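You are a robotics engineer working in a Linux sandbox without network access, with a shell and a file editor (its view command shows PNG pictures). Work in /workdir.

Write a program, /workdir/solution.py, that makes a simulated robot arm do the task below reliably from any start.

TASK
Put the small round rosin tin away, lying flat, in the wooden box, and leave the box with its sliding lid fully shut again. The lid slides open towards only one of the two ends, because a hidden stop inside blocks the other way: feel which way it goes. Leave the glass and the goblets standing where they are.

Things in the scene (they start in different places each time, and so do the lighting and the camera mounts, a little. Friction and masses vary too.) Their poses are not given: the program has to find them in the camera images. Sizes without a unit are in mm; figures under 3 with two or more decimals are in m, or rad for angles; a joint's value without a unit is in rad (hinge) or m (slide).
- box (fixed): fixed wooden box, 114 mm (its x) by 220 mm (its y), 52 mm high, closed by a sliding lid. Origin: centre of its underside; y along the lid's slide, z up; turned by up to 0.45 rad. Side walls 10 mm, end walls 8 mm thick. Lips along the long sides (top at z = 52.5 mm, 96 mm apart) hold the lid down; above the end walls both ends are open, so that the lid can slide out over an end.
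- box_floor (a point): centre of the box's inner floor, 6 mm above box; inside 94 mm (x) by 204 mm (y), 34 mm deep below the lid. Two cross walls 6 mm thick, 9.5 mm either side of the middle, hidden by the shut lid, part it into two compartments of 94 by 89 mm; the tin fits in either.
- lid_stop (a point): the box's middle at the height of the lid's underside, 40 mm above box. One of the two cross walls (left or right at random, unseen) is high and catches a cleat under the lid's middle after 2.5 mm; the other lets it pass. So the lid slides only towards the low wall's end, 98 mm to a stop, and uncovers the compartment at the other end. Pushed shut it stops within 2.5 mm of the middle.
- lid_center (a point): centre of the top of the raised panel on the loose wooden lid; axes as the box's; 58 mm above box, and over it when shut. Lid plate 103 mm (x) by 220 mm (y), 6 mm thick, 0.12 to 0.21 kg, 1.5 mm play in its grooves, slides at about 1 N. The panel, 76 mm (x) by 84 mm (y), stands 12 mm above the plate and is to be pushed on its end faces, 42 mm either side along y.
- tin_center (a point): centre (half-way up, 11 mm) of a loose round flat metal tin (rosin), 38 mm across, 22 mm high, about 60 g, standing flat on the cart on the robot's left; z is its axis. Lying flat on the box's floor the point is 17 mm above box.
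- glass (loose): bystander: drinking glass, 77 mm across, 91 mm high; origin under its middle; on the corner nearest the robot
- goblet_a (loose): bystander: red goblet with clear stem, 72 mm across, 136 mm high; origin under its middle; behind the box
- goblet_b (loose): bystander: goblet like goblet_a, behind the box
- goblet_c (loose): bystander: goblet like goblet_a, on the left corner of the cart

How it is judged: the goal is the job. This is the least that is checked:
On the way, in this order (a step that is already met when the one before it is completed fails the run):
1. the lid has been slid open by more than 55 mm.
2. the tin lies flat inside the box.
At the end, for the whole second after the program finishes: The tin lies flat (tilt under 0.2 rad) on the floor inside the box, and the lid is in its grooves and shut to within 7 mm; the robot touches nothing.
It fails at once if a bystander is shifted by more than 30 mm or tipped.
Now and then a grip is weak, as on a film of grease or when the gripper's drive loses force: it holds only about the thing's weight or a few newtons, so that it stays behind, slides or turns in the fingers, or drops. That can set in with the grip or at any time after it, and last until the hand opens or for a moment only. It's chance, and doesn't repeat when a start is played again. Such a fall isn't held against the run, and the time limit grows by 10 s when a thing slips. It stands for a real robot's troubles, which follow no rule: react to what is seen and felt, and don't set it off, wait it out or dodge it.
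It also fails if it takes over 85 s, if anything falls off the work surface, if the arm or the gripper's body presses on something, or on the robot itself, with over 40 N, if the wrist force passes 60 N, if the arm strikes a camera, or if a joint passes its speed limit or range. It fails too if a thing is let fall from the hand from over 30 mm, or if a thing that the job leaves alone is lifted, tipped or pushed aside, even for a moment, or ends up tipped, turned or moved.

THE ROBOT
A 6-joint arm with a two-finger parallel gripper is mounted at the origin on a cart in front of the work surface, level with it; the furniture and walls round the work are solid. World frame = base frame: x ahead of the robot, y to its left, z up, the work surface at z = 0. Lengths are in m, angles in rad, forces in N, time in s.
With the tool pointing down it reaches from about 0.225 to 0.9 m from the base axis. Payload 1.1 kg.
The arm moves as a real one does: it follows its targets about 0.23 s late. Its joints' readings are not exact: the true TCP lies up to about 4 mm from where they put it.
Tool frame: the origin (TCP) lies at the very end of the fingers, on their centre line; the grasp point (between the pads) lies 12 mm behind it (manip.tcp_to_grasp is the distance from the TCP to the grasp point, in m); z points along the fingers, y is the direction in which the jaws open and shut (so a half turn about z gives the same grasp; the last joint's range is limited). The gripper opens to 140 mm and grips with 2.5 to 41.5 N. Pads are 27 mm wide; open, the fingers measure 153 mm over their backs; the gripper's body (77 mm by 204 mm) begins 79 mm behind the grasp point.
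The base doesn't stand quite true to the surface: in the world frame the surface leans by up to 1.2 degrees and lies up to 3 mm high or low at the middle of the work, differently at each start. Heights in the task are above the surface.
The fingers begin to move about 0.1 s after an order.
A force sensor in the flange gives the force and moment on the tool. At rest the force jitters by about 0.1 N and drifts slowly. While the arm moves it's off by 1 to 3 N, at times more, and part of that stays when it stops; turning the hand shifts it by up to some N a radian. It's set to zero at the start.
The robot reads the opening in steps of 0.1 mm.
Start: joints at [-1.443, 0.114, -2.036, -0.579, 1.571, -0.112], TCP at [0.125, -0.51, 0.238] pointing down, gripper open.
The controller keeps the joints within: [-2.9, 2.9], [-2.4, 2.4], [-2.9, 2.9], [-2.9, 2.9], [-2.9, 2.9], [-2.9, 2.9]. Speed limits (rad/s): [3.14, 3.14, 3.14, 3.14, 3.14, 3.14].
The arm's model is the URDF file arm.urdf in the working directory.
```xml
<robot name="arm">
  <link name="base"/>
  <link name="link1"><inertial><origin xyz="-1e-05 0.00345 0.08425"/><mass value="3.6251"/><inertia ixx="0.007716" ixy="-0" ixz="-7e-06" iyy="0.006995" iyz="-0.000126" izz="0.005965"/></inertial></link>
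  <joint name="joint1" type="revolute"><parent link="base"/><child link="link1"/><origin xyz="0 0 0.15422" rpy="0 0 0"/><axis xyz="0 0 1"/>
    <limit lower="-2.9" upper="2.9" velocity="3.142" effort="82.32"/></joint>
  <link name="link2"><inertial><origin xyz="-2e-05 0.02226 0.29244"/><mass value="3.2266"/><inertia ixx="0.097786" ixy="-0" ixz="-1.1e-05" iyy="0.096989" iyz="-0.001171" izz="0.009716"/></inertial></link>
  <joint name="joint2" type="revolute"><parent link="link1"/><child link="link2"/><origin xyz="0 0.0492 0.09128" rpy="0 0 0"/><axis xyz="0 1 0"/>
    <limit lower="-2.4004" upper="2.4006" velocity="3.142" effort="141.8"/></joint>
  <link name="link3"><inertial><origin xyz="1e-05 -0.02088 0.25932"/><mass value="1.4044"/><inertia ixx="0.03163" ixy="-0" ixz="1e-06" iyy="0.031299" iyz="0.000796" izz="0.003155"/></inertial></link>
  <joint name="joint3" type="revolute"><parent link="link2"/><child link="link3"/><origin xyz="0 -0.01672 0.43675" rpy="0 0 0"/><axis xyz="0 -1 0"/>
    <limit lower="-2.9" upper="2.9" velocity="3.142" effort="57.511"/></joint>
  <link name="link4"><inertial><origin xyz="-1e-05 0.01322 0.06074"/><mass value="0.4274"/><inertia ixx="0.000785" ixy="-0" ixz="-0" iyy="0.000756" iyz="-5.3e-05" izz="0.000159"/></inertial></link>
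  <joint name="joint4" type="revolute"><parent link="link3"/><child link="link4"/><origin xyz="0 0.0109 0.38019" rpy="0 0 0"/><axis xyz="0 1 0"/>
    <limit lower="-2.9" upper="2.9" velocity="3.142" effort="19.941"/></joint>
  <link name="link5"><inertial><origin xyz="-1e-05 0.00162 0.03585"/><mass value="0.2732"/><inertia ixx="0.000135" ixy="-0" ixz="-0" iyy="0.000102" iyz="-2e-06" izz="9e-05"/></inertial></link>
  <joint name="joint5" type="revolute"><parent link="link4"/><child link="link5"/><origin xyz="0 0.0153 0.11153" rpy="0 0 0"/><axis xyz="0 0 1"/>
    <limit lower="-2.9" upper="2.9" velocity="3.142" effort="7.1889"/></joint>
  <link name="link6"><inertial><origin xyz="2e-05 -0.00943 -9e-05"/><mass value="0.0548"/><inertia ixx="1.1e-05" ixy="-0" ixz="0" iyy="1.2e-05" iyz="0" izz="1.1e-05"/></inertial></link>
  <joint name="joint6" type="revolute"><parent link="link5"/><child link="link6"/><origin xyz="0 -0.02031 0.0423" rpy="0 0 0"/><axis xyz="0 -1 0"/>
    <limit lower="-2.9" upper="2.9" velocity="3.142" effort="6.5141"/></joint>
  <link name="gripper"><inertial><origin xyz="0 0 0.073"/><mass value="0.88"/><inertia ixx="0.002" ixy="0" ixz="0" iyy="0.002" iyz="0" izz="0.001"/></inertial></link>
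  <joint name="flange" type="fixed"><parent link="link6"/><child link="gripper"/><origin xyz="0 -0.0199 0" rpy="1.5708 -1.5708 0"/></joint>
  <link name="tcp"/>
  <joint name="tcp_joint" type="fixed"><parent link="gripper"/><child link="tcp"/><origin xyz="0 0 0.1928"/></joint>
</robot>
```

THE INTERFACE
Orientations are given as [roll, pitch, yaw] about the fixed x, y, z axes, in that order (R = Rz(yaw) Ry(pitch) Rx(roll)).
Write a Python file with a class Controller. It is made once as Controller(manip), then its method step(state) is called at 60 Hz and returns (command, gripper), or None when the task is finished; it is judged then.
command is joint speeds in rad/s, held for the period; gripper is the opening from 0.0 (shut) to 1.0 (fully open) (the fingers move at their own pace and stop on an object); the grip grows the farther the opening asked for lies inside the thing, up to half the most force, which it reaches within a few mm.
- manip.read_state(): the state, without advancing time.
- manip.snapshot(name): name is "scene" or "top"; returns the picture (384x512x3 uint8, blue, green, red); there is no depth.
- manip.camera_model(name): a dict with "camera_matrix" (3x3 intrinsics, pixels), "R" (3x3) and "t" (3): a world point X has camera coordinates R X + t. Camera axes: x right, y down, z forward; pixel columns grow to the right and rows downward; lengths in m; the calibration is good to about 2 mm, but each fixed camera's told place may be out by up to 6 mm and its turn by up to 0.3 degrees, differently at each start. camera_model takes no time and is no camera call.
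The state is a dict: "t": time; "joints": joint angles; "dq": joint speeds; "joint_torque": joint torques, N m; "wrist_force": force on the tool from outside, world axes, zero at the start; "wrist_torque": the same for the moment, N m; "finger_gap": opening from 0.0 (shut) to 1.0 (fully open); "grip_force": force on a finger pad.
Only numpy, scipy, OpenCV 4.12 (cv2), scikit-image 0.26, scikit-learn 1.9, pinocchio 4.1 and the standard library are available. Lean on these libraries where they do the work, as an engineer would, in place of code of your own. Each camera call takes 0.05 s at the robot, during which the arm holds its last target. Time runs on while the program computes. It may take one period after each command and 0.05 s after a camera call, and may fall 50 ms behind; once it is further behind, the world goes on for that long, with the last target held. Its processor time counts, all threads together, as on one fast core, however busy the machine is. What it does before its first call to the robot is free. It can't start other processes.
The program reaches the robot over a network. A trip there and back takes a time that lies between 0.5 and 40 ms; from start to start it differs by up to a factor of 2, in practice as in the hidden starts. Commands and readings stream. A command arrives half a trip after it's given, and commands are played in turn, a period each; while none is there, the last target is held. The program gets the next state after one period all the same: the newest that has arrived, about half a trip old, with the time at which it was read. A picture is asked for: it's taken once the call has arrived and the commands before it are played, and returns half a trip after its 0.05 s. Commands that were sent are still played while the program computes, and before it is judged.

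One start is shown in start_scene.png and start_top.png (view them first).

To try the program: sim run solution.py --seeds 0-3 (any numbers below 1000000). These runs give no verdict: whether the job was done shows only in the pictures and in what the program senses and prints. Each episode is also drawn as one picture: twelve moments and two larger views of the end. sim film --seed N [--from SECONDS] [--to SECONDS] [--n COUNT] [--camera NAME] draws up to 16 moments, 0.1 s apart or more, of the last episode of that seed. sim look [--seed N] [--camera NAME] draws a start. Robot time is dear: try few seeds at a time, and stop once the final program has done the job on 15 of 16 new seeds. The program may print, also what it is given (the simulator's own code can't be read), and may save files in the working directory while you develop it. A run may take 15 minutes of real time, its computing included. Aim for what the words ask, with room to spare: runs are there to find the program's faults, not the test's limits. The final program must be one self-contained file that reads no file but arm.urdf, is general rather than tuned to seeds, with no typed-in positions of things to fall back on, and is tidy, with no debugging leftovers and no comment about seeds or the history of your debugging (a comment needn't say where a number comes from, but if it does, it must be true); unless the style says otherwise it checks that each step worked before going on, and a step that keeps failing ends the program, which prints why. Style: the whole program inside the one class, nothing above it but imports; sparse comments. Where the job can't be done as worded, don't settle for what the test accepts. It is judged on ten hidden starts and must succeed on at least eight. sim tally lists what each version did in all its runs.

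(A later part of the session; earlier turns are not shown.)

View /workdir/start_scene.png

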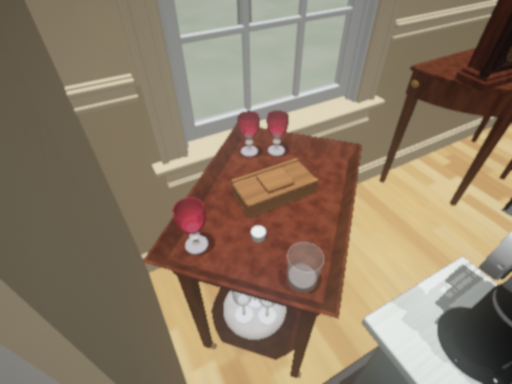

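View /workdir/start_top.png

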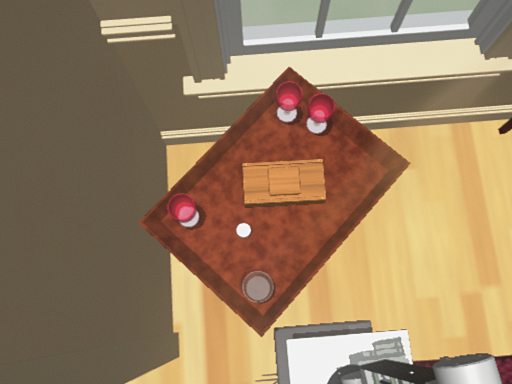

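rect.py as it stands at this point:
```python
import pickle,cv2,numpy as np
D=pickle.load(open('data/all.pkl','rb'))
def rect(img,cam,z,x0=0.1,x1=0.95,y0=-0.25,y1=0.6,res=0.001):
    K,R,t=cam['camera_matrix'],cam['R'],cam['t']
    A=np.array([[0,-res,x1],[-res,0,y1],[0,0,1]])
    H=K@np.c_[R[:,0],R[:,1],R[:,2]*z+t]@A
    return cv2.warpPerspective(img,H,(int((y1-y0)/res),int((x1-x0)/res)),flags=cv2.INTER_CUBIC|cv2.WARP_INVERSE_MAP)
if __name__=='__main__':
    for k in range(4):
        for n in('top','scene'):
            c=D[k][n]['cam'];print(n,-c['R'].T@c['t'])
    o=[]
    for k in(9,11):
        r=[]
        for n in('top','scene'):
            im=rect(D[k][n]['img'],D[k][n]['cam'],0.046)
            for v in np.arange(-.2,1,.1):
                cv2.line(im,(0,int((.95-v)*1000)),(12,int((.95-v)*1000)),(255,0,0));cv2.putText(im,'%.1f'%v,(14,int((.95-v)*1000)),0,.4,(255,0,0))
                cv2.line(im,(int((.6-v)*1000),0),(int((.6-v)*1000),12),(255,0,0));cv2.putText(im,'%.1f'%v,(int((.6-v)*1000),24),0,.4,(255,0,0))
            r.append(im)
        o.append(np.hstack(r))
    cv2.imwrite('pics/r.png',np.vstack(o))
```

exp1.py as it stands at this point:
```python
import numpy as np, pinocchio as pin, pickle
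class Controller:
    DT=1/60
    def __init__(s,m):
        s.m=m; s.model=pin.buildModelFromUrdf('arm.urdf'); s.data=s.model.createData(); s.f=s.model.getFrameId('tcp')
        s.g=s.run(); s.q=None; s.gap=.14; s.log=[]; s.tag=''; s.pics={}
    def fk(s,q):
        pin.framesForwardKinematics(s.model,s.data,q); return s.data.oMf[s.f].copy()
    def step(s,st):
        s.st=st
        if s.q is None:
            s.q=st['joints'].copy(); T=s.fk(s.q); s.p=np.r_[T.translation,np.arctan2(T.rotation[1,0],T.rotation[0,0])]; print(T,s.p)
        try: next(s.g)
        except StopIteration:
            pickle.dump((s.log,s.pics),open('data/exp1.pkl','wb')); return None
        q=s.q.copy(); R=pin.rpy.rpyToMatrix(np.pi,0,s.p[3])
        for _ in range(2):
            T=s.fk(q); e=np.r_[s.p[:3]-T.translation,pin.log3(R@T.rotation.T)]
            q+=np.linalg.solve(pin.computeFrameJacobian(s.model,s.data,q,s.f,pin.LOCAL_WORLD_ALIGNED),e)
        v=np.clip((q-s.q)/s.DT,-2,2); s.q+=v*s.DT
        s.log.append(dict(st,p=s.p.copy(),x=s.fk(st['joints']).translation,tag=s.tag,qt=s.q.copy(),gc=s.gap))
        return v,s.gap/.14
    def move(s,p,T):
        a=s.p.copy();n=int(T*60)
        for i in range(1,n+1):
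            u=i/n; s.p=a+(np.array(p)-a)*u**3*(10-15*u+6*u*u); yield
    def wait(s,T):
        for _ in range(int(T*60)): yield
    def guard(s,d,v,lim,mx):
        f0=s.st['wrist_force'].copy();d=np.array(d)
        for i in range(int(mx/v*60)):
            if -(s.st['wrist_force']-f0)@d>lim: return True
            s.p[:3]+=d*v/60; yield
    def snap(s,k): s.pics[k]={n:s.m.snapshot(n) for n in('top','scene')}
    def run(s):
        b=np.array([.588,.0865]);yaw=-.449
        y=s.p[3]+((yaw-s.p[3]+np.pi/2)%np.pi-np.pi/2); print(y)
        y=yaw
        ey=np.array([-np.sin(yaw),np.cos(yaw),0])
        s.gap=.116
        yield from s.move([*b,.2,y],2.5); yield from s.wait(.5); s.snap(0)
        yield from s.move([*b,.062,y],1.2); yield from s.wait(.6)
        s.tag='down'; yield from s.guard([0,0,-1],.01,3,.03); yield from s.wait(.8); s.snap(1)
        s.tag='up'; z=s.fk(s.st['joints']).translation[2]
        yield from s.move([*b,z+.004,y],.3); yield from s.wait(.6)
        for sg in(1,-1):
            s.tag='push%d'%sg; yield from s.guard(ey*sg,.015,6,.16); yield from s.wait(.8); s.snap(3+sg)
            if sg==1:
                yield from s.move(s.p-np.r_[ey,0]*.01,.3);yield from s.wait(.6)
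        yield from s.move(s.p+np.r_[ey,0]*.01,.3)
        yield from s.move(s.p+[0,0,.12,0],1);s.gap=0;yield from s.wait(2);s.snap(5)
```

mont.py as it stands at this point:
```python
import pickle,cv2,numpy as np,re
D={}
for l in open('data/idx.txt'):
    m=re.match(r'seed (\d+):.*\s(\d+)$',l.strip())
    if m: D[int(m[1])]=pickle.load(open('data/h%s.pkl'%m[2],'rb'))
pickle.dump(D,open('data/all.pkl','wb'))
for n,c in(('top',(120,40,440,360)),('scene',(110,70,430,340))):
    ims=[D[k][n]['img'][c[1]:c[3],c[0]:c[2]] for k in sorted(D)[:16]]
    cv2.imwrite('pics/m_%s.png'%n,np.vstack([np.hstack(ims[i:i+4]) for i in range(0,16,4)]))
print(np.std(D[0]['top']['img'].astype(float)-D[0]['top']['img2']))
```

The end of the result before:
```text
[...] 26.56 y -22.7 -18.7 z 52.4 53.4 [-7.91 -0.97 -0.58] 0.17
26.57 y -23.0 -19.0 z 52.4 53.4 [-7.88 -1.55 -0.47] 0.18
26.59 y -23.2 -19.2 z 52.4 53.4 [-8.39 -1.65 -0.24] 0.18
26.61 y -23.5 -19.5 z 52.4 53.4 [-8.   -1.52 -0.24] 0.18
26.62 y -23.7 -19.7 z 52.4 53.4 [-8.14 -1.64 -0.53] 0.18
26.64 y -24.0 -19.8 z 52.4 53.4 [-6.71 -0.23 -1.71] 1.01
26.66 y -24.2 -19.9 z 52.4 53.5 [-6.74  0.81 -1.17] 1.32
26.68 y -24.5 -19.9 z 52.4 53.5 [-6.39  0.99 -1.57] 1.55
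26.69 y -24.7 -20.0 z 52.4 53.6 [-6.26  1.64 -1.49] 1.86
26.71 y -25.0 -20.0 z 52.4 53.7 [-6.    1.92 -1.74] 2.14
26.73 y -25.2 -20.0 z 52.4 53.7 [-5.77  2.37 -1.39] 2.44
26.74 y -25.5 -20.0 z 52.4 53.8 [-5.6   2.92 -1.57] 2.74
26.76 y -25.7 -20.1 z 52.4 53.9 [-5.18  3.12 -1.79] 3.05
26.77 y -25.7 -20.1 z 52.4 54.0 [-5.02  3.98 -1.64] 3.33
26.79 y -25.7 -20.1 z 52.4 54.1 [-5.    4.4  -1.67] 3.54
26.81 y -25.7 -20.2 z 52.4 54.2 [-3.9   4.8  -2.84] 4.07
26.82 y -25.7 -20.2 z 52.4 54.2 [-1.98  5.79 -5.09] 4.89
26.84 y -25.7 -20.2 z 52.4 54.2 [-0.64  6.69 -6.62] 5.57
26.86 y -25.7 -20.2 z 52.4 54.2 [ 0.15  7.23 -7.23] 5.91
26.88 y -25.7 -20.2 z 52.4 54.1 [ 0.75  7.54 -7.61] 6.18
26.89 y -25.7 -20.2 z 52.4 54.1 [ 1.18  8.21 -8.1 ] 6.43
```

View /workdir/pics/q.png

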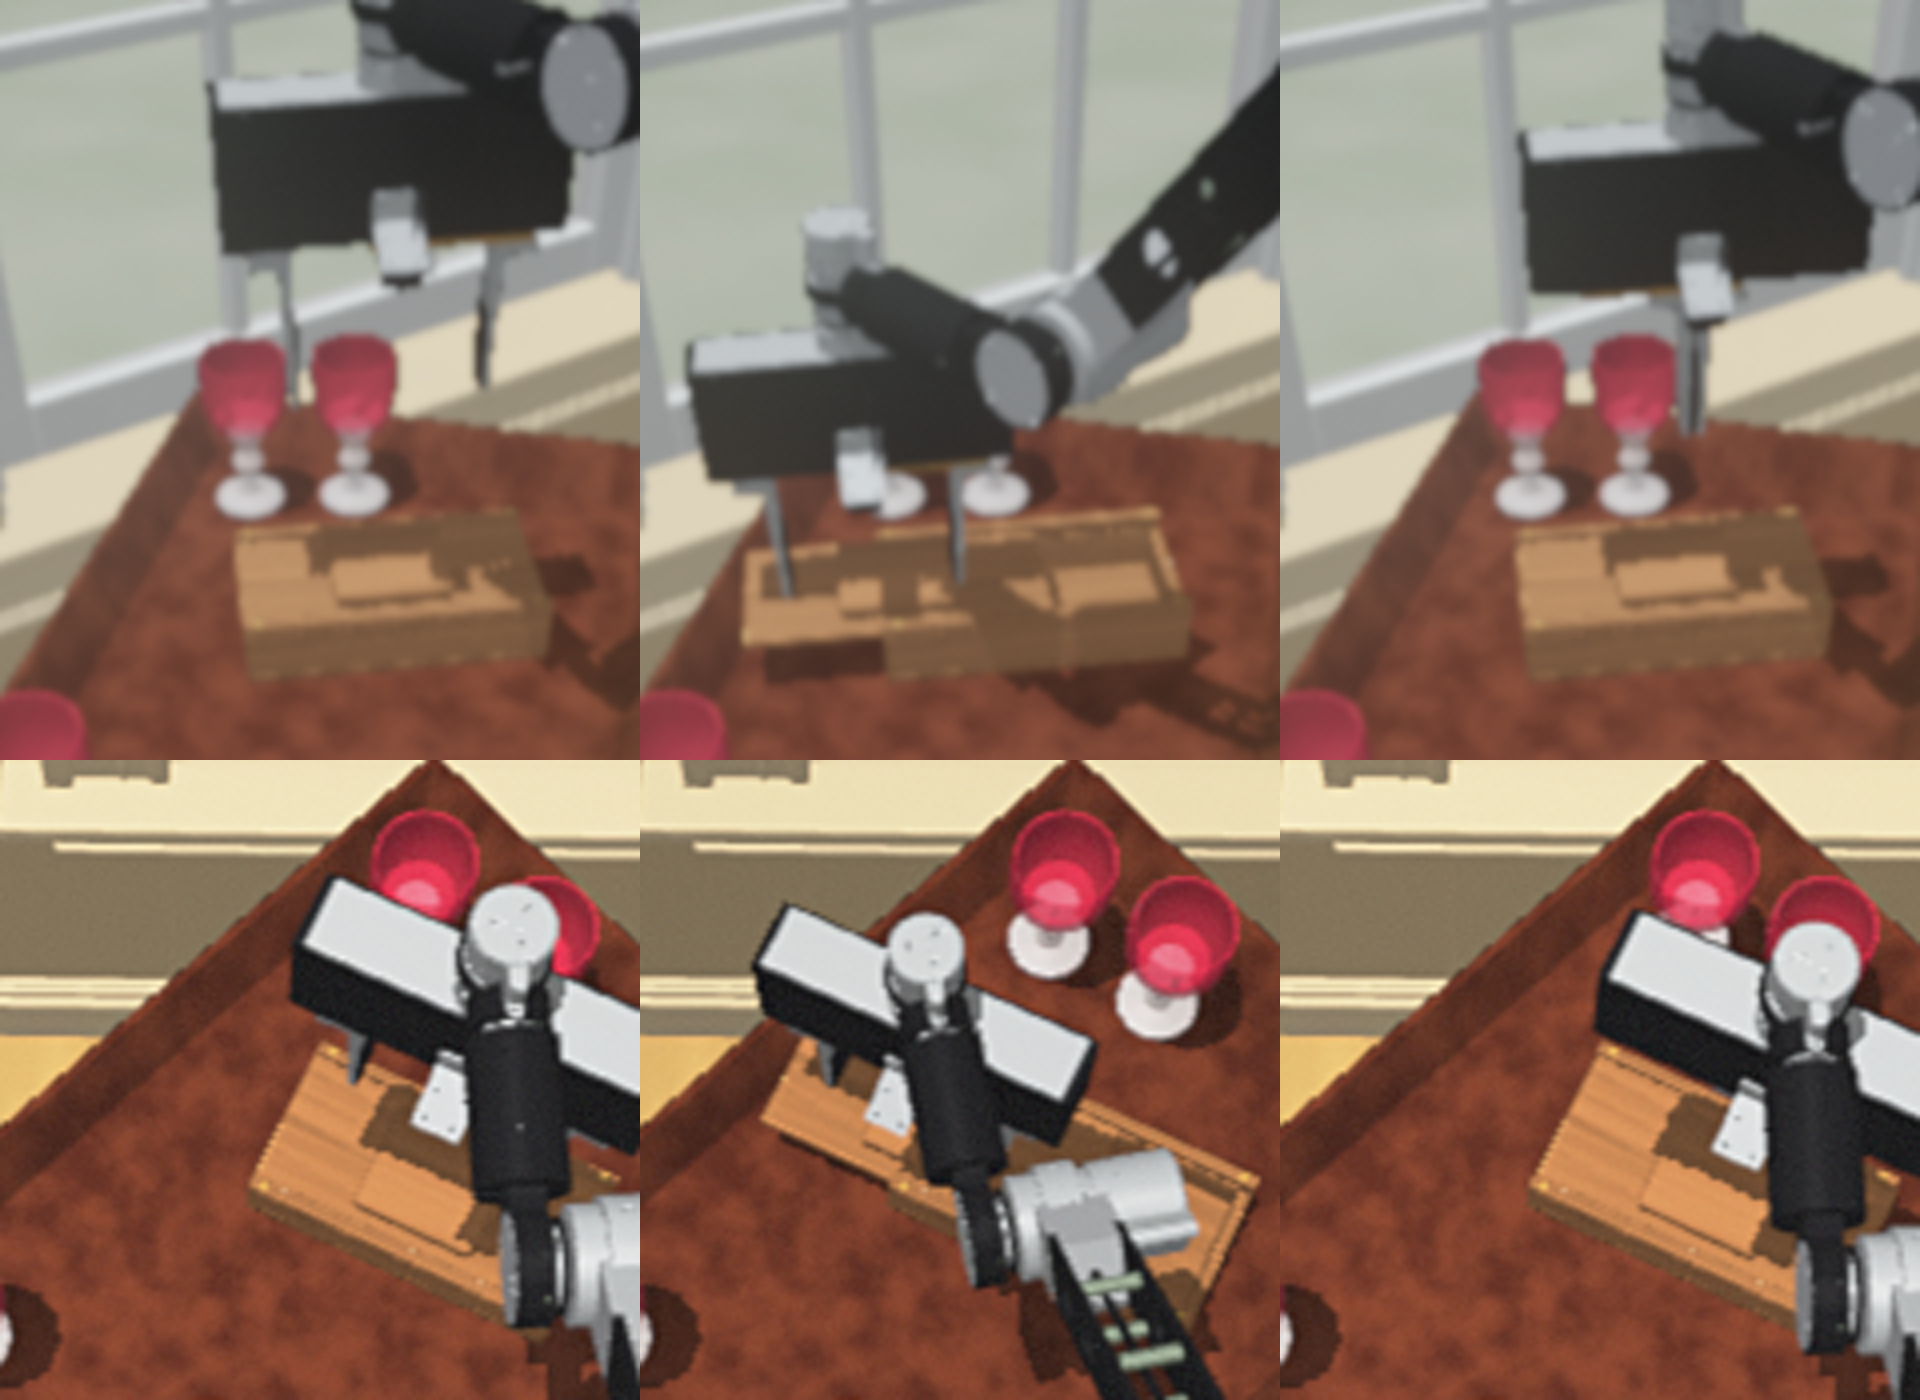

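```bash
cd /workdir; cat > tri.py <<'E'
from rect import *
import pinocchio as pin
from skimage.measure import label,regionprops
L,P=pickle.load(open('data/exp1.pkl','rb'))
PM=lambda c:c['camera_matrix']@np.c_[c['R'],c['t']]
cs,ct=D[0]['scene']['cam'],D[0]['top']['cam']
np.set_printoptions(precision=3,suppress=True,linewidth=200)
def tri(a,b):
    X=cv2.triangulatePoints(PM(cs),PM(ct),np.array(a)/4+[179.6,29.6],(np.array(b)-[0,760])/4+[199.6,69.6]).ravel();X=X[:3]/X[3]
    return pin.rpy.rpyToMatrix(0,0,-.449).T@(X-[.588,.0865,.201])
print(tri((383,268),(412,1127)),tri((428,265),(462,1143)),tri((405,286),(437,1135)),'tip',tri((295,405),(354,1083)),'body',tri((218,108),(302,945)),tri((225,253),(292,998)))
def back(c,px,z):
    o=-c['R'].T@c['t']; d=np.c_[np.atleast_2d(px),np.ones(len(np.atleast_2d(px)))]@np.linalg.inv(c['camera_matrix']).T@c['R']
    return o+d*((z-o[2])/d[:,2:])
for k in D:
    c=D[k]['top']['cam'];im=D[k]['top']['img']
    hsv=cv2.cvtColor(im.astype(np.float32)/255,cv2.COLOR_BGR2HSV);h=(hsv[...,0]+180)%360-180;s=hsv[...,1]
    red=cv2.morphologyEx(((h>3)&(h<20)&(s>.4)).astype(np.uint8),cv2.MORPH_OPEN,np.ones((5,5)))
    r=max(regionprops(label(red)),key=lambda r:r.area)
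    tray=np.zeros_like(red);cv2.fillConvexPoly(tray,cv2.convexHull(r.coords[:,::-1].astype(np.int32)),1);tray=tray>0
    print(k,[(back(c,r.centroid[::-1],.115)[0,:2],int(r.area)) for r in regionprops(label(tray&(h<0)&(h>-40)&(s>.4))) if r.area>50],
      [(back(c,r.centroid[::-1],.08)[0,:2],int(r.area)) for r in regionprops(label(tray&(s<.5)&(h>0)&(h<25))) if r.area>200])
E
python3 tri.py | sed 's/array//g'
```

```text
[-0.054  0.013  0.111] [-0.05  -0.014  0.108] [-0.047 -0.     0.096] tip [-0.007  0.063 -0.003] body [-0.017  0.098  0.191] [-0.015  0.102  0.109]
0 [(([0.787, 0.097]), 673), (([0.74, 0.02]), 684), (([0.496, 0.401]), 674)] [(([0.744, 0.106]), 219), (([0.7  , 0.035]), 226), (([0.288, 0.223]), 859)]
1 [(([0.777, 0.107]), 662), (([0.736, 0.028]), 655), (([0.494, 0.402]), 692)] [(([0.284, 0.23 ]), 726)]
2 [(([0.788, 0.099]), 644), (([0.733, 0.013]), 657), (([0.507, 0.394]), 646)] [(([0.293, 0.227]), 833)]
3 [(([0.782, 0.095]), 656), (([0.737, 0.012]), 650), (([0.492, 0.389]), 658)] [(([0.293, 0.215]), 819)]
4 [(([0.776, 0.1  ]), 653), (([0.724, 0.021]), 660), (([0.489, 0.395]), 686)] [(([0.291, 0.226]), 859)]
5 [(([0.778, 0.097]), 626), (([0.723, 0.021]), 632), (([0.499, 0.387]), 647)] [(([0.286, 0.226]), 816)]
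6 [(([0.782, 0.098]), 536), (([0.736, 0.02 ]), 591), (([0.495, 0.387]), 648)] [(([0.285, 0.216]), 815)]
7 [(([0.785, 0.099]), 668), (([0.736, 0.018]), 672), (([0.493, 0.393]), 694)] [(([0.285, 0.222]), 860)]
8 [(([0.782, 0.097]), 640), (([0.733, 0.019]), 639), (([0.487, 0.391]), 670)] [(([0.286, 0.218]), 741)]
9 [(([0.79 , 0.102]), 631), (([0.736, 0.019]), 639), (([0.509, 0.4  ]), 654)] [(([0.301, 0.231]), 821)]
10 [(([0.782, 0.1  ]), 633), (([0.735, 0.015]), 617), (([0.491, 0.392]), 659)] [(([0.741, 0.11 ]), 203), (([0.698, 0.029]), 202), (([0.295, 0.222]), 831)]
11 [(([0.773, 0.101]), 669), (([0.72 , 0.019]), 667), (([0.484, 0.39 ]), 687)] [(([0.276, 0.222]), 878)]
12 [(([0.784, 0.102]), 628), (([0.731, 0.027]), 636), (([0.5  , 0.401]), 656)] [(([0.293, 0.232]), 813)]
13 [(([0.785, 0.101]), 593), (([0.733, 0.014]), 660), (([0.508, 0.389]), 677)] [(([0.844, 0.092]), 316), (([0.746, 0.108]), 204), (([0.297, 0.23 ]), 853)]
14 [(([0.782, 0.108]), 668), (([0.727, 0.036]), 680), (([0.479, 0.396]), 691)] [(([0.741, 0.116]), 204), (([0.292, 0.23 ]), 880)]
15 [(([0.775, 0.103]), 521), (([0.732, 0.019]), 557), (([0.496, 0.394]), 662)] [(([0.293, 0.224]), 850)]
```

```bash
cd /workdir; cat > solution.py <<'E'
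from collections import deque
from types import SimpleNamespace

import cv2
import numpy as np
import pinocchio as pin
from scipy import ndimage
from scipy.optimize import least_squares
from scipy.spatial import ConvexHull
from skimage.measure import find_contours, label, regionprops


class Controller:
    """Slides the lid open, lays the tin in the box and slides the lid shut.

    After the survey everything is in the box's frame. A hand pose is
    [x, y, z, yaw, lean] of the TCP; at yaw 0 the jaws open along the lid's slide.
    The steps are generators that yield once per control period.
    """

    class Failure(Exception):
        pass

    DT = 1 / 60
    MAX_JOINT_SPEED = 2.0
    STROKE, FINGER_WIDTH, FINGER_THICKNESS = 0.140, 0.027, 0.008
    BODY_Z = 0.088
    # Footprints (x0, x1, y0, y1) of the gripper's body and of the bracket on its side.
    BODY = ((-0.030, 0.030, -0.102, 0.102), (-0.060, 0.0, -0.020, 0.020))

    BOX_HALF, BOX_Z, FLOOR_Z = (0.057, 0.110), 0.0525, 0.006
    POCKET_HALF, POCKET_Y = (0.047, 0.0445), 0.057
    PLATE_Z, PANEL_Z, PANEL_HALF = 0.046, 0.058, (0.038, 0.042)
    LID_TRAVEL, LID_PLAY = 0.098, 0.0025
    TIN_R, TIN_H = 0.019, 0.022
    GOBLET, GLASS = (0.036, 0.136), (0.0385, 0.091)
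    RIM_Z, RIM_WIDTH = 0.045, 0.035

    SAFE_Z, CARRY_Z = 0.165, 0.085
    CREEP = 0.016
    CAMERA_WEIGHTS = {"top": 0.6, "scene": 0.4}
    CELL, MAP_HALF = 0.002, 0.6

    def __init__(self, manip):
        self.manip = manip
        self.model = pin.buildModelFromUrdf("arm.urdf")
        self.data = self.model.createData()
        self.tcp = self.model.getFrameId("tcp")
        self.frame = pin.SE3.Identity()
        self.cameras = {}
        self.forces = deque(maxlen=3)
        self.state = self.q = self.pose = None
        self.opening = self.STROKE
        self.holding = False
        self.job = self.run()

    def step(self, state):
        self.state = state
        self.forces.append(state["wrist_force"])
        if self.q is None:
            self.q = np.array(state["joints"])
        try:
            next(self.job)
        except StopIteration:
            return None
        except self.Failure as reason:
            print(f"Stopped at {state['t']:.1f} s: {reason}")
            return None
        return self.joint_speeds(), self.opening / self.STROKE

    def report(self, text):
        print(f"{self.state['t']:5.1f} s  {text}")

    # The job

    def run(self):
        yield from self.survey()
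        yield from self.open_lid()
        yield from self.stow_tin()
        yield from self.shut_lid()
        self.report("done: the tin lies in the box and the lid is shut")

    def open_lid(self):
        lid = 0.0
        for _ in range(3):
            yield from self.straddle_panel(lid, 0.018)
            for way in (1, -1):
                stop = yield from self.push_lid(way, way * self.LID_PLAY, 0.015)
                if stop is None:
                    stop = yield from self.push_lid(way, way * self.LID_TRAVEL, 0.014)
                if stop is not None and abs(stop - way * self.LID_TRAVEL) < 0.015:
                    self.shift_frame([0, stop - way * self.LID_TRAVEL, 0])
                    self.way = way
                    yield from self.leave_panel(way)
                    self.report(f"lid open towards {way:+d} y")
                    return
                if stop is None:
                    break
            yield from self.stand_back()
            lid = self.see_lid()
            self.report(f"the lid did not open, it stands at {lid * 1000:.0f} mm")
        raise self.Failure("the lid will not slide open")

    def stow_tin(self):
        tin = self.first_tin
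        for _ in range(6):
            seated = False
            if (yield from self.pick(tin)):
                if tin.on_edge:
                    yield from self.topple()
                else:
                    seated = yield from self.place()
            yield from self.stand_back()
            tin = yield from self.see_resting_tin()
            if tin.in_box and not tin.on_edge and (seated or (yield from self.feels_flat(tin))):
                self.report("the tin lies flat in the box")
                return
            self.report(f"the tin is at {np.round(tin.centre, 3)}, {'on edge' if tin.on_edge else 'not stowed'}")
        raise self.Failure("the tin could not be laid flat in the box")

    def shut_lid(self):
        lid = self.see_lid()
        for _ in range(3):
            yield from self.straddle_panel(lid, 0.012)
            stop = yield from self.push_lid(-self.way, -self.way * self.LID_PLAY, 0.006)
            yield from self.leave_panel(-self.way)
            yield from self.stand_back()
            lid = self.see_lid()
            if stop is not None and abs(stop) < 0.005 and abs(lid) < 0.006:
                return
            self.report(f"the lid is not shut, it stands at {lid * 1000:.0f} mm")
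        raise self.Failure("the lid will not slide shut")

    # The lid

    def straddle_panel(self, lid, slack):
        """Stands a finger off each end face of the panel, just above the plate."""
        self.opening = 2 * (self.PANEL_HALF[1] + slack)
        yield from self.travel([0, lid], 0)
        yield from self.move_z(self.PANEL_Z + 0.010)
        plate = yield from self.feel([0, 0, self.PLATE_Z - 0.014 - self.pose[2]])
        if plate is None:
            raise self.Failure("no lid under the fingers")
        self.shift_frame([0, 0, plate[2] - self.PLATE_Z])
        yield from self.move_z(self.PLATE_Z + 0.003)

    def push_lid(self, way, expected, doubt):
        """Pushes the panel towards a stop; returns where the lid stopped, or None if it did not."""
        slack = way * (self.gap() / 2 - self.PANEL_HALF[1])
        goal = self.pose.copy()
        goal[1] = expected + slack - way * doubt
        contact = None
        if way * (goal[1] - self.pose[1]) > 0.003:
            contact = yield from self.move(goal, speed=0.07)
        if contact is None:
            end = expected + slack + way * (doubt + 0.003)
            contact = yield from self.feel([0, end - self.pose[1], 0], pad_limit=2.0)
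        return None if contact is None else contact[1] - slack

    def leave_panel(self, way):
        yield from self.move(self.pose + [0, -way * 0.006, 0, 0, 0], guarded=False)
        yield from self.move_z(self.SAFE_Z)

    # The tin

    def pick(self, tin):
        xy, yaw, self.opening = self.plan_grasp(tin)
        yield from self.travel(xy, yaw)
        yield from self.move_z(tin.base + 0.030)
        if tin.on_edge:
            yield from self.feel([0, 0, tin.base + 0.008 - self.pose[2]])
        else:
            ground = yield from self.feel([0, 0, tin.base - 0.009 - self.pose[2]])
            if ground is not None:
                yield from self.move_z(ground[2] + 0.002)
        yield from self.wait(0.25)
        if self.measured()[2] > tin.centre[2] + 0.004:
            self.report("the fingers did not get down beside the tin")
            return False
        wide, self.opening = self.opening, 2 * self.TIN_R - 0.009
        yield from self.wait(0.6)
        self.holding = True
        if self.tin_lost():
            self.report("the fingers closed on nothing")
            yield from self.release(wide)
            return False
        return True

    def carry(self, xy, lean=0.0):
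        """Takes the tin over a spot; False if it was lost on the way."""
        path = np.linspace(self.pose[:2], xy, 30)
        low = self.room(self.CARRY_Z - 0.015, path).min() > 0.05
        z = max(self.CARRY_Z, self.pose[2] + 0.025) if low else self.SAFE_Z
        for goal, speed in (([*self.pose[:2], z, *self.pose[3:]], 0.12), ([*xy, z, 0, lean], 0.16)):
            if (yield from self.move(goal, speed)) is not None:
                break
        else:
            return True
        if not self.tin_lost():
            raise self.Failure("the hand ran into something while carrying the tin")
        self.report("the tin slipped out of the fingers")
        yield from self.release(self.gap())
        return False

    def set_down(self, z):
        """Lowers the tin until it rests and lets go; returns the TCP's height then, None if lost."""
        contact = yield from self.move_z(z + 0.020, speed=0.10)
        if not self.tin_lost():
            contact = yield from self.feel([0, 0, z - 0.014 - self.pose[2]], force_limit=5.0)
        lost = self.tin_lost()
        if lost:
            self.report("the tin slipped out of the fingers")
        elif contact is None:
            raise self.Failure("nothing under the tin to set it on")
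        yield from self.release(self.gap() if lost else 2 * self.TIN_R + 0.014)
        return None if lost else contact[2]

    def place(self):
        """True if the tin met the box's floor at the height at which it lies flat."""
        if not (yield from self.carry([0, -self.way * self.POCKET_Y])):
            return False
        flat = self.FLOOR_Z + 0.003
        z = yield from self.set_down(flat)
        return z is not None and abs(z - flat) < 0.004

    def topple(self):
        """Sets a tin that stands on edge down beside the box, leant past its tipping point."""
        if (yield from self.carry([-self.BOX_HALF[0] - 0.085, 0], lean=0.72)):
            yield from self.set_down(0.014)

    def feels_flat(self, tin):
        self.opening = 0.0
        centre = np.array([0, -self.way * self.POCKET_Y])
        reach = np.array(self.POCKET_HALF) - 0.022
        yield from self.travel(np.clip(tin.centre[:2], centre - reach, centre + reach), 0)
        yield from self.move_z(self.BOX_Z)
        top = self.FLOOR_Z + self.TIN_H
        contact = yield from self.feel([0, 0, top - 0.008 - self.pose[2]])
        yield from self.stand_back()
        return contact is not None and abs(contact[2] - top) < 0.003

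    def release(self, opening):
        self.opening = opening
        yield from self.wait(0.45)
        self.holding = False

    def tin_lost(self):
        return self.holding and self.gap() < 2 * self.TIN_R - 0.007

    def plan_grasp(self, tin):
        """The place, yaw and opening that leave fingers and body the most room."""
        bearing = -pin.rpy.matrixToRpy(self.frame.rotation)[2]
        if tin.on_edge:
            yaws = (tin.azimuth - bearing + np.pi / 2) % np.pi - np.pi / 2 + bearing + np.array([0, -0.15, 0.15])
        else:
            yaws = bearing + np.linspace(-np.pi / 2, np.pi / 2, 37)
        grasps = [(yaw, spare, slide) for yaw in yaws for spare in (0.016, 0.010, 0.006) for slide in (0, -0.006, 0.006)]
        body = np.vstack([self.grid(*part, 12) for part in self.BODY])
        fingers, bodies, centres = [], [], []
        for yaw, spare, slide in grasps:
            turn = self.rotation(yaw)[:2, :2]
            inner = self.TIN_R + spare
            finger = self.grid(-self.FINGER_WIDTH / 2, self.FINGER_WIDTH / 2, inner, inner + self.FINGER_THICKNESS, 3)
            centres.append(tin.centre[:2] + slide * turn[:, 0])
            fingers.append(centres[-1] + np.vstack([finger, -finger]) @ turn.T)
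            bodies.append(centres[-1] + body @ turn.T)
        finger_room = self.room(tin.base + 0.008, np.array(fingers)).min(axis=1)
        body_room = self.room(tin.base + self.BODY_Z - 0.005, np.array(bodies)).min(axis=1)
        yaw, spare, slide = np.array(grasps).T
        score = (np.minimum(finger_room, 0.012) + 0.5 * np.minimum(body_room, 0.045) + 0.4 * spare
                 - 0.4 * abs(slide) - 0.002 * abs(yaw))
        score[(finger_room <= 0) | (body_room < 0.008)] = -np.inf
        best = np.argmax(score)
        if np.isinf(score[best]):
            raise self.Failure("there is no room to grasp the tin where it lies")
        return centres[best], yaw[best], 2 * (self.TIN_R + spare[best])

    def room(self, z, points):
        """Horizontal distance from each point to anything that stands higher than z."""
        axis = np.arange(-self.MAP_HALF, self.MAP_HALF, self.CELL)
        x, y = axis[:, None], axis[None, :]

        def within(half, centre=0.0):
            return (abs(x) < half[0]) & (abs(y - centre) < half[1])

        inside = np.max([a * x + b * y + c for a, b, c in self.tray_edges], axis=0) < -self.RIM_WIDTH
        height = np.where(inside, 0.0, self.RIM_Z)
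        lid = self.way * self.LID_TRAVEL
        height[within(self.BOX_HALF)] = self.BOX_Z
        height[within(self.POCKET_HALF, -self.way * self.POCKET_Y)] = self.FLOOR_Z
        height[within((self.BOX_HALF[0] - 0.005, self.BOX_HALF[1]), lid)] = self.PLATE_Z
        height[within(self.PANEL_HALF, lid)] = self.PANEL_Z
        for centre, (radius, top) in self.bystanders:
            height[np.hypot(x - centre[0], y - centre[1]) < radius] = top
        distance = cv2.distanceTransform((height <= z).astype(np.uint8), cv2.DIST_L2, 5) * self.CELL
        cells = np.moveaxis((points + self.MAP_HALF) / self.CELL, -1, 0)
        return ndimage.map_coordinates(distance, cells, order=1, mode="nearest") - self.CELL / 2

    # Motion

    def forward(self, q):
        pin.framesForwardKinematics(self.model, self.data, q)
        return self.data.oMf[self.tcp]

    def measured(self):
        return self.frame.actInv(self.forward(self.state["joints"]).translation)

    def gap(self):
        return self.state["finger_gap"] * self.STROKE

    def force(self):
        return np.median(self.forces, axis=0)

    def joint_speeds(self):
        if self.pose is None:
            return np.zeros(6)
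        goal = self.frame * pin.SE3(pin.rpy.rpyToMatrix(np.pi, self.pose[4], self.pose[3]), self.pose[:3])
        q = self.q.copy()
        for _ in range(2):
            now = self.forward(q)
            error = np.r_[goal.translation - now.translation, pin.log3(goal.rotation @ now.rotation.T)]
            jacobian = pin.computeFrameJacobian(self.model, self.data, q, self.tcp, pin.LOCAL_WORLD_ALIGNED)
            q += jacobian.T @ np.linalg.solve(jacobian @ jacobian.T + 1e-5 * np.eye(6), error)
        speeds = (np.clip(q, self.model.lowerPositionLimit + 0.05, self.model.upperPositionLimit - 0.05) - self.q) / self.DT
        speeds /= max(1.0, abs(speeds).max() / self.MAX_JOINT_SPEED)
        self.q += speeds * self.DT
        return speeds

    def shift_frame(self, shift):
        """Corrects the box's place by what was felt, without moving the hand."""
        self.frame = self.frame * pin.SE3(np.eye(3), np.array(shift, float))
        self.pose[:3] -= shift

    def wait(self, seconds):
        for _ in range(round(seconds / self.DT)):
            yield

    def follow(self, path, direction, pad_limit, force_limit):
        """Plays the poses; returns the TCP's place if a contact or the tin's loss ends it early."""
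        rest = self.force()
        for pose in path:
            pressed = not self.holding and self.state["grip_force"] > pad_limit
            if pressed or (rest - self.force()) @ direction > force_limit:
                contact = self.measured()
                # The target runs ahead of the arm, so it is taken back to where the arm is.
                lead = (self.pose[:3] - contact) @ direction
                for _ in range(4):
                    self.pose[:3] -= direction * lead / 4
                    yield
                return contact
            if self.tin_lost():
                return self.measured()
            self.pose = pose
            yield
        return None

    def move(self, goal, speed=0.35, guarded=True):
        span = np.array(goal, float) - self.pose
        length = np.linalg.norm(span[:3])
        seconds = 0.25 + max(length / speed, 0.6 * np.sqrt(length), abs(span[3:]).max() / 0.8)
        u = np.linspace(0, 1, round(seconds / self.DT))[:, None]
        path = self.pose + span * u**3 * (10 - 15 * u + 6 * u**2)
        limits = (3.0, 15.0) if guarded else (np.inf, np.inf)
        return (yield from self.follow(path, span[:3] / max(length, 1e-9), *limits))

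    def move_z(self, z, speed=0.22):
        return (yield from self.move([*self.pose[:2], z, *self.pose[3:]], speed, guarded=z < self.pose[2]))

    def feel(self, span, pad_limit=1.0, force_limit=8.0):
        """Creeps along span; returns the TCP's place at contact, or None."""
        length = np.linalg.norm(span)
        path = np.linspace(self.pose, self.pose + [*span, 0, 0], round(length / self.CREEP / self.DT) + 2)
        return (yield from self.follow(path, np.array(span) / length, pad_limit, force_limit))

    def travel(self, xy, yaw):
        if self.pose[2] < self.SAFE_Z - 0.005:
            yield from self.move_z(self.SAFE_Z)
        if (yield from self.move([*xy, self.SAFE_Z, yaw, 0])) is not None:
            raise self.Failure("the hand ran into something above the table")

    def stand_back(self):
        """Takes the arm out of both cameras' view of the table."""
        yield from self.travel(self.viewpoint, 0)
        yield from self.wait(0.15)

    # Vision

    def survey(self):
        for _ in range(3):
            try:
                self.locate_box()
                self.locate_bystanders()
                self.way = 0
                self.first_tin = self.see_tin()
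                break
            except self.Failure as reason:
                self.report(reason)
                yield from self.wait(0.3)
        else:
            raise self.Failure("the scene could not be made out")
        hand = self.frame.actInv(self.forward(self.q))
        self.pose = np.r_[hand.translation, np.arctan2(hand.rotation[1, 0], hand.rotation[0, 0]), 0]
        box, start = self.frame.translation, self.forward(self.q).translation
        bearings = np.arctan2([box[1], start[1]], [box[0], start[0]])
        bearing = bearings[0] + 0.62 * np.sign(bearings[1] - bearings[0])
        self.viewpoint = self.frame.actInv(self.rotation(bearing)[:, 0] * np.hypot(*start[:2]))[:2]

    def locate_box(self):
        """Fits the box in each camera, and refers that camera to the box as it sees it."""
        corners = np.array([[x, y, z] for x in (-1, 1) for y in (-1, 1) for z in (0, 1)]) * [*self.BOX_HALF, self.BOX_Z]
        fits = {}
        for name in self.CAMERA_WEIGHTS:
            told = self.manip.camera_model(name)
            camera = SimpleNamespace(name=name, P=told["camera_matrix"] @ np.c_[told["R"], told["t"]])
            hue, saturation, _ = self.picture(camera)
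            table = ndimage.binary_opening((hue > 3) & (hue < 20) & (saturation > 0.4), np.ones((5, 5)))
            camera.hull = cv2.convexHull(self.outline(self.largest(table, "table")).astype(np.int32))
            camera.tray = ndimage.binary_erosion(cv2.fillConvexPoly(np.zeros(hue.shape, np.uint8), camera.hull, 1), iterations=2)
            outline = self.outline(self.wood(camera, hue, saturation))
            centre, size, angle = cv2.minAreaRect(self.unproject(camera, outline, self.PLATE_Z).astype(np.float32))
            yaw = (np.radians(angle) + np.pi / 2 * (size[0] > size[1]) + np.pi / 2) % np.pi - np.pi / 2
            fits[name], misfit = self.fit(camera, outline, lambda p: corners @ self.rotation(p[2]).T + [*p[:2], 0], [*centre, yaw])
            if misfit > 2.0:
                raise self.Failure(f"the box's outline in the {name} picture does not fit")
            self.cameras[name] = camera
        if np.linalg.norm((fits["top"] - fits["scene"])[:2]) > 0.035:
            raise self.Failure("the cameras disagree about the box")
        x, y, yaw = sum(weight * fits[name] for name, weight in self.CAMERA_WEIGHTS.items())
        self.frame = pin.SE3(self.rotation(yaw), np.array([x, y, 0]))
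        for name, camera in self.cameras.items():
            camera.P = camera.P @ pin.SE3(self.rotation(yaw), np.r_[fits[name][:2], 0]).homogeneous

    def locate_bystanders(self):
        top = self.cameras["top"]
        hue, saturation, _ = self.picture(top)
        self.tray_edges = ConvexHull(cv2.approxPolyDP(
            self.unproject(top, top.hull[:, 0], self.RIM_Z).astype(np.float32), 0.01, True)[:, 0]).equations
        self.shut_extent = self.extent(top, hue, saturation)
        bowls = [blob for blob in regionprops(label(top.tray & (hue < 0) & (hue > -40) & (saturation > 0.4))) if blob.area > 200]
        pale = self.largest(ndimage.binary_opening(top.tray & (saturation < 0.5) & (hue > 0) & (hue < 25)), "glass")
        self.bystanders = [(self.unproject(top, [blob.centroid[::-1]], 0.9 * self.GOBLET[1])[0], self.GOBLET) for blob in bowls]
        self.bystanders.append((self.unproject(top, [ndimage.center_of_mass(pale)[::-1]], 0.9 * self.GLASS[1])[0], self.GLASS))
        if len(bowls) != 3:
            raise self.Failure(f"{len(bowls)} goblets seen instead of 3")
        for camera in self.cameras.values():
            hidden = np.zeros(camera.tray.shape, np.uint8)
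            for centre, (radius, height) in self.bystanders:
                pixels = self.project(camera, self.cylinder([*centre, height / 2], radius + 0.004, height))
                cv2.fillConvexPoly(hidden, cv2.convexHull(np.round(pixels).astype(np.int32)), 1)
            camera.free = camera.tray & (hidden == 0)

    def see_lid(self):
        """How far the lid stands out over an end of the box, along y."""
        top = self.cameras["top"]
        hue, saturation, _ = self.picture(top)
        return max(self.extent(top, hue, saturation) - self.shut_extent, key=abs)

    def extent(self, camera, hue, saturation):
        points = self.unproject(camera, self.outline(self.wood(camera, hue, saturation)), self.PLATE_Z)
        ends = points[abs(points[:, 0]) < 0.03, 1]
        return np.array([np.median(ends[ends < 0]), np.median(ends[ends > 0])])

    def see_resting_tin(self):
        last = None
        for _ in range(15):
            try:
                tin = self.see_tin()
            except self.Failure:
                tin = None
            if tin and last and np.linalg.norm((tin.centre - last.centre)[:2]) < 0.0015:
                return tin
            last = tin
            yield from self.wait(0.2)
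        raise self.Failure("the tin is out of sight or does not come to rest")

    def see_tin(self):
        top, scene = self.cameras["top"], self.cameras["scene"]
        blobs = self.metal_blobs(top)
        if not blobs:
            raise self.Failure("the tin is not in sight")
        blob = max(blobs, key=np.count_nonzero)
        outline, pixel = self.outline(blob), np.array(ndimage.center_of_mass(blob)[::-1])

        # The second camera tells at what height on the first one's ray the tin is.
        heights = np.linspace(0, 0.09, 46)
        ray = self.project(scene, np.array([[*self.unproject(top, [pixel], z)[0], z] for z in heights]))
        misses = [np.linalg.norm(ray - ndimage.center_of_mass(other)[::-1], axis=1) for other in self.metal_blobs(scene)]
        miss = min(misses, key=np.min, default=np.array([np.inf]))
        z = heights[miss.argmin()] if miss.min() < 6 else self.TIN_H / 2
        xy = self.unproject(top, [pixel], z)[0]
        on_top = z > self.PLATE_Z - 0.002
        in_box = not on_top and bool(np.all(abs(xy) < self.BOX_HALF))
        base = np.clip(z - self.TIN_H / 2, self.PLATE_Z, self.PANEL_Z) if on_top else self.FLOOR_Z * in_box

        flat_z, edge_z = base + self.TIN_H / 2, base + self.TIN_R
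        flat, flat_misfit = self.fit(top, outline, lambda p: self.cylinder([*p, flat_z], self.TIN_R, self.TIN_H), xy)
        edge, edge_misfit = min((self.fit(top, outline, lambda p: self.cylinder([*p[:2], edge_z], self.TIN_R, self.TIN_H, p[2]), [*xy, azimuth])
                                 for azimuth in (-1.0, 0.0, 1.0)), key=lambda fit: fit[1])
        on_edge = edge_misfit < flat_misfit
        centre = np.r_[edge[:2], edge_z] if on_edge else np.r_[flat, flat_z]
        return SimpleNamespace(centre=centre, base=base, in_box=in_box, on_edge=on_edge, azimuth=edge[2])

    def metal_blobs(self, camera):
        _, saturation, value = self.picture(camera)
        labels = label(camera.free & (saturation < 0.28) & (value > 0.15))
        return [labels == blob.label for blob in regionprops(labels) if 25 < blob.area < 500]

    def picture(self, camera):
        image = self.manip.snapshot(camera.name).astype(np.float32) / 255
        hue, saturation, value = cv2.split(cv2.cvtColor(image, cv2.COLOR_BGR2HSV))
        return (hue + 180) % 360 - 180, saturation, value

    def wood(self, camera, hue, saturation):
        return self.largest(camera.tray & (hue > 21) & (hue < 40) & (saturation > 0.3), "box")

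    def largest(self, mask, what):
        labels = label(mask)
        areas = np.bincount(labels.ravel())[1:]
        if areas.max(initial=0) < 100:
            raise self.Failure(f"the {what} is not in sight")
        return labels == areas.argmax() + 1

    def fit(self, camera, outline, shape, guess):
        """Fits the silhouette of the convex shape(parameters); returns them and the misfit in pixels."""
        def distances(parameters):
            edges = ConvexHull(self.project(camera, shape(parameters))).equations
            return (outline @ edges[:, :2].T + edges[:, 2]).max(axis=1)

        result = least_squares(distances, guess, loss="soft_l1", f_scale=0.5, x_scale="jac", max_nfev=20, ftol=1e-4)
        return result.x, np.sqrt(np.mean(result.fun**2))

    def cylinder(self, centre, radius, height, azimuth=None):
        """Points on both rims; upright, or with its axis level and pointing along azimuth."""
        angles = np.linspace(0, 2 * np.pi, 20, endpoint=False)
        points = np.vstack([np.c_[radius * np.cos(angles), radius * np.sin(angles), np.full(20, z)] for z in (-height / 2, height / 2)])
        if azimuth is not None:
            points = points[:, ::-1] @ self.rotation(azimuth).T
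        return points + centre

    @staticmethod
    def outline(mask):
        return max(find_contours(np.pad(mask, 1), 0.5), key=len)[:, ::-1] - 1

    @staticmethod
    def project(camera, points):
        pixels = points @ camera.P[:, :3].T + camera.P[:, 3]
        return pixels[:, :2] / pixels[:, 2:]

    @staticmethod
    def unproject(camera, pixels, z):
        plane = np.c_[camera.P[:, :2], camera.P[:, 2] * z + camera.P[:, 3]]
        return cv2.perspectiveTransform(np.array([pixels], float), np.linalg.inv(plane))[0]

    @staticmethod
    def rotation(yaw):
        return pin.rpy.rpyToMatrix(0, 0, float(yaw))

    @staticmethod
    def grid(x0, x1, y0, y1, count):
        return np.stack(np.meshgrid(np.linspace(x0, x1, count), np.linspace(y0, y1, count)), axis=-1).reshape(-1, 2)
E
cat > offline.py <<'E'
import pickle,numpy as np,time
from solution import Controller
np.set_printoptions(precision=3,suppress=True,linewidth=200)
D=pickle.load(open('data/all.pkl','rb'))
class M:
    def __init__(s,d):s.d=d
    def snapshot(s,n):return s.d[n]['img']
    def camera_model(s,n):return s.d[n]['cam']
for k,d in D.items():
    c=Controller(M(d));t=time.process_time();c.step(d['st']);t=time.process_time()-t
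    T=c.first_tin
    r=[]
    t2=time.process_time()
    for c.way in(1,-1): r.append(c.plan_grasp(T))
    print(k,'%.2f %.2f'%(t,time.process_time()-t2),c.frame.translation,T.centre,T.on_edge,T.in_box,[(round(float(a[1]),2),round(float(a[2]),3)) for a in r],c.frame.act(np.r_[c.viewpoint,0]),np.array([b[0] for b in c.bystanders]).ravel(),len(c.tray_edges),[len(c.metal_blobs(x)) for x in c.cameras.values()])
E
python3 offline.py
```

```text
0 0.16 0.19 [0.588 0.086 0.   ] [-0.212  0.062  0.011] False False [(0.01, 0.07), (0.01, 0.07)] [ 0.466 -0.239  0.   ] [ 0.169  0.093  0.16   0.004 -0.223  0.24  -0.332 -0.009] 6 [1, 1]
1 0.11 0.15 [0.578 0.143 0.   ] [-0.167  0.089  0.011] False False [(0.02, 0.07), (0.02, 0.07)] [ 0.487 -0.194  0.   ] [ 0.199 -0.032  0.159 -0.111 -0.089  0.254 -0.294  0.08 ] 7 [1, 1]
2 0.12 0.14 [0.568 0.095 0.   ] [-0.188  0.084  0.011] False False [(1.11, 0.07), (1.11, 0.07)] [ 0.471 -0.23   0.   ] [ 0.19   0.094  0.174 -0.007 -0.184  0.249 -0.311  0.011] 7 [1, 2]
3 0.11 0.12 [0.56  0.085 0.   ] [-0.163  0.149  0.011] False False [(1.15, 0.07), (1.15, 0.07)] [ 0.468 -0.238  0.   ] [ 0.213  0.054  0.183 -0.035 -0.126  0.287 -0.287  0.08 ] 6 [1, 2]
4 0.11 0.13 [0.6   0.106 0.   ] [-0.195  0.048  0.011] False False [(0.85, 0.07), (0.85, 0.07)] [ 0.473 -0.226  0.   ] [ 0.164  0.065  0.148 -0.028 -0.215  0.22  -0.328 -0.012] 7 [1, 1]
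5 0.11 0.12 [0.596 0.127 0.   ] [-0.208  0.073  0.011] False False [(0.59, 0.07), (0.59, 0.07)] [ 0.481 -0.209  0.   ] [ 0.181  0.032  0.153 -0.057 -0.174  0.216 -0.323 -0.005] 6 [1, 2]
6 0.11 0.13 [0.587 0.093 0.   ] [-0.22   0.125  0.011] False False [(0.71, 0.07), (0.71, 0.07)] [ 0.469 -0.234  0.   ] [ 0.185  0.059  0.162 -0.028 -0.168  0.257 -0.322  0.037] 6 [1, 1]
7 0.11 0.12 [0.587 0.133 0.   ] [-0.186  0.065  0.011] False False [(0.88, 0.07), (0.88, 0.07)] [ 0.484 -0.203  0.   ] [ 0.192  0.036  0.174 -0.056 -0.182  0.209 -0.316 -0.023] 7 [1, 2]
8 0.10 0.14 [0.575 0.137 0.   ] [-0.157  0.103  0.011] False False [(0.88, 0.07), (0.88, 0.07)] [ 0.486 -0.197  0.   ] [ 0.21  -0.02   0.169 -0.102 -0.11   0.243 -0.292  0.052] 8 [1, 1]
9 0.10 0.11 [0.602 0.093 0.   ] [-0.181  0.128  0.011] False False [(0.8, 0.07), (0.8, 0.07)] [ 0.469 -0.236  0.   ] [ 0.178  0.027  0.133 -0.061 -0.128  0.294 -0.317  0.107] 5 [1, 2]
10 0.10 0.11 [0.604 0.087 0.   ] [-0.21   0.066  0.011] False False [(1.0, 0.07), (1.0, 0.07)] [ 0.466 -0.241  0.   ] [ 0.157  0.079  0.146 -0.017 -0.22   0.239 -0.336  0.009] 7 [1, 2]
11 0.10 0.11 [0.554 0.105 0.   ] [-0.197  0.094  0.011] False False [(0.86, 0.07), (0.86, 0.07)] [ 0.476 -0.22   0.   ] [ 0.198  0.088  0.184 -0.008 -0.182  0.23  -0.301 -0.007] 6 [1, 2]
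12 0.11 0.12 [0.57  0.136 0.   ] [-0.153  0.047  0.011] False False [(0.72, 0.07), (0.72, 0.07)] [ 0.486 -0.197  0.   ] [ 0.211  0.043  0.188 -0.046 -0.159  0.218 -0.29  -0.012] 7 [1, 1]
13 0.10 0.11 [0.602 0.13  0.   ] [-0.233  0.071  0.011] False False [(0.16, 0.07), (0.16, 0.07)] [ 0.482 -0.207  0.   ] [ 0.178  0.03   0.158 -0.068 -0.176  0.211 -0.322 -0.007] 7 [1, 2]
14 0.10 0.11 [0.597 0.102 0.   ] [-0.181  0.177  0.011] False False [(0.93, 0.07), (0.93, 0.07)] [ 0.472 -0.228  0.   ] [ 0.181  0.016  0.131 -0.059 -0.136  0.284 -0.311  0.108] 6 [1, 1]
15 0.10 0.12 [0.585 0.128 0.   ] [-0.218  0.038  0.011] False False [(0.0, 0.07), (0.0, 0.07)] [ 0.482 -0.206  0.   ] [ 0.177  0.055  0.174 -0.039 -0.196  0.199 -0.307 -0.039] 7 [1, 2]
```

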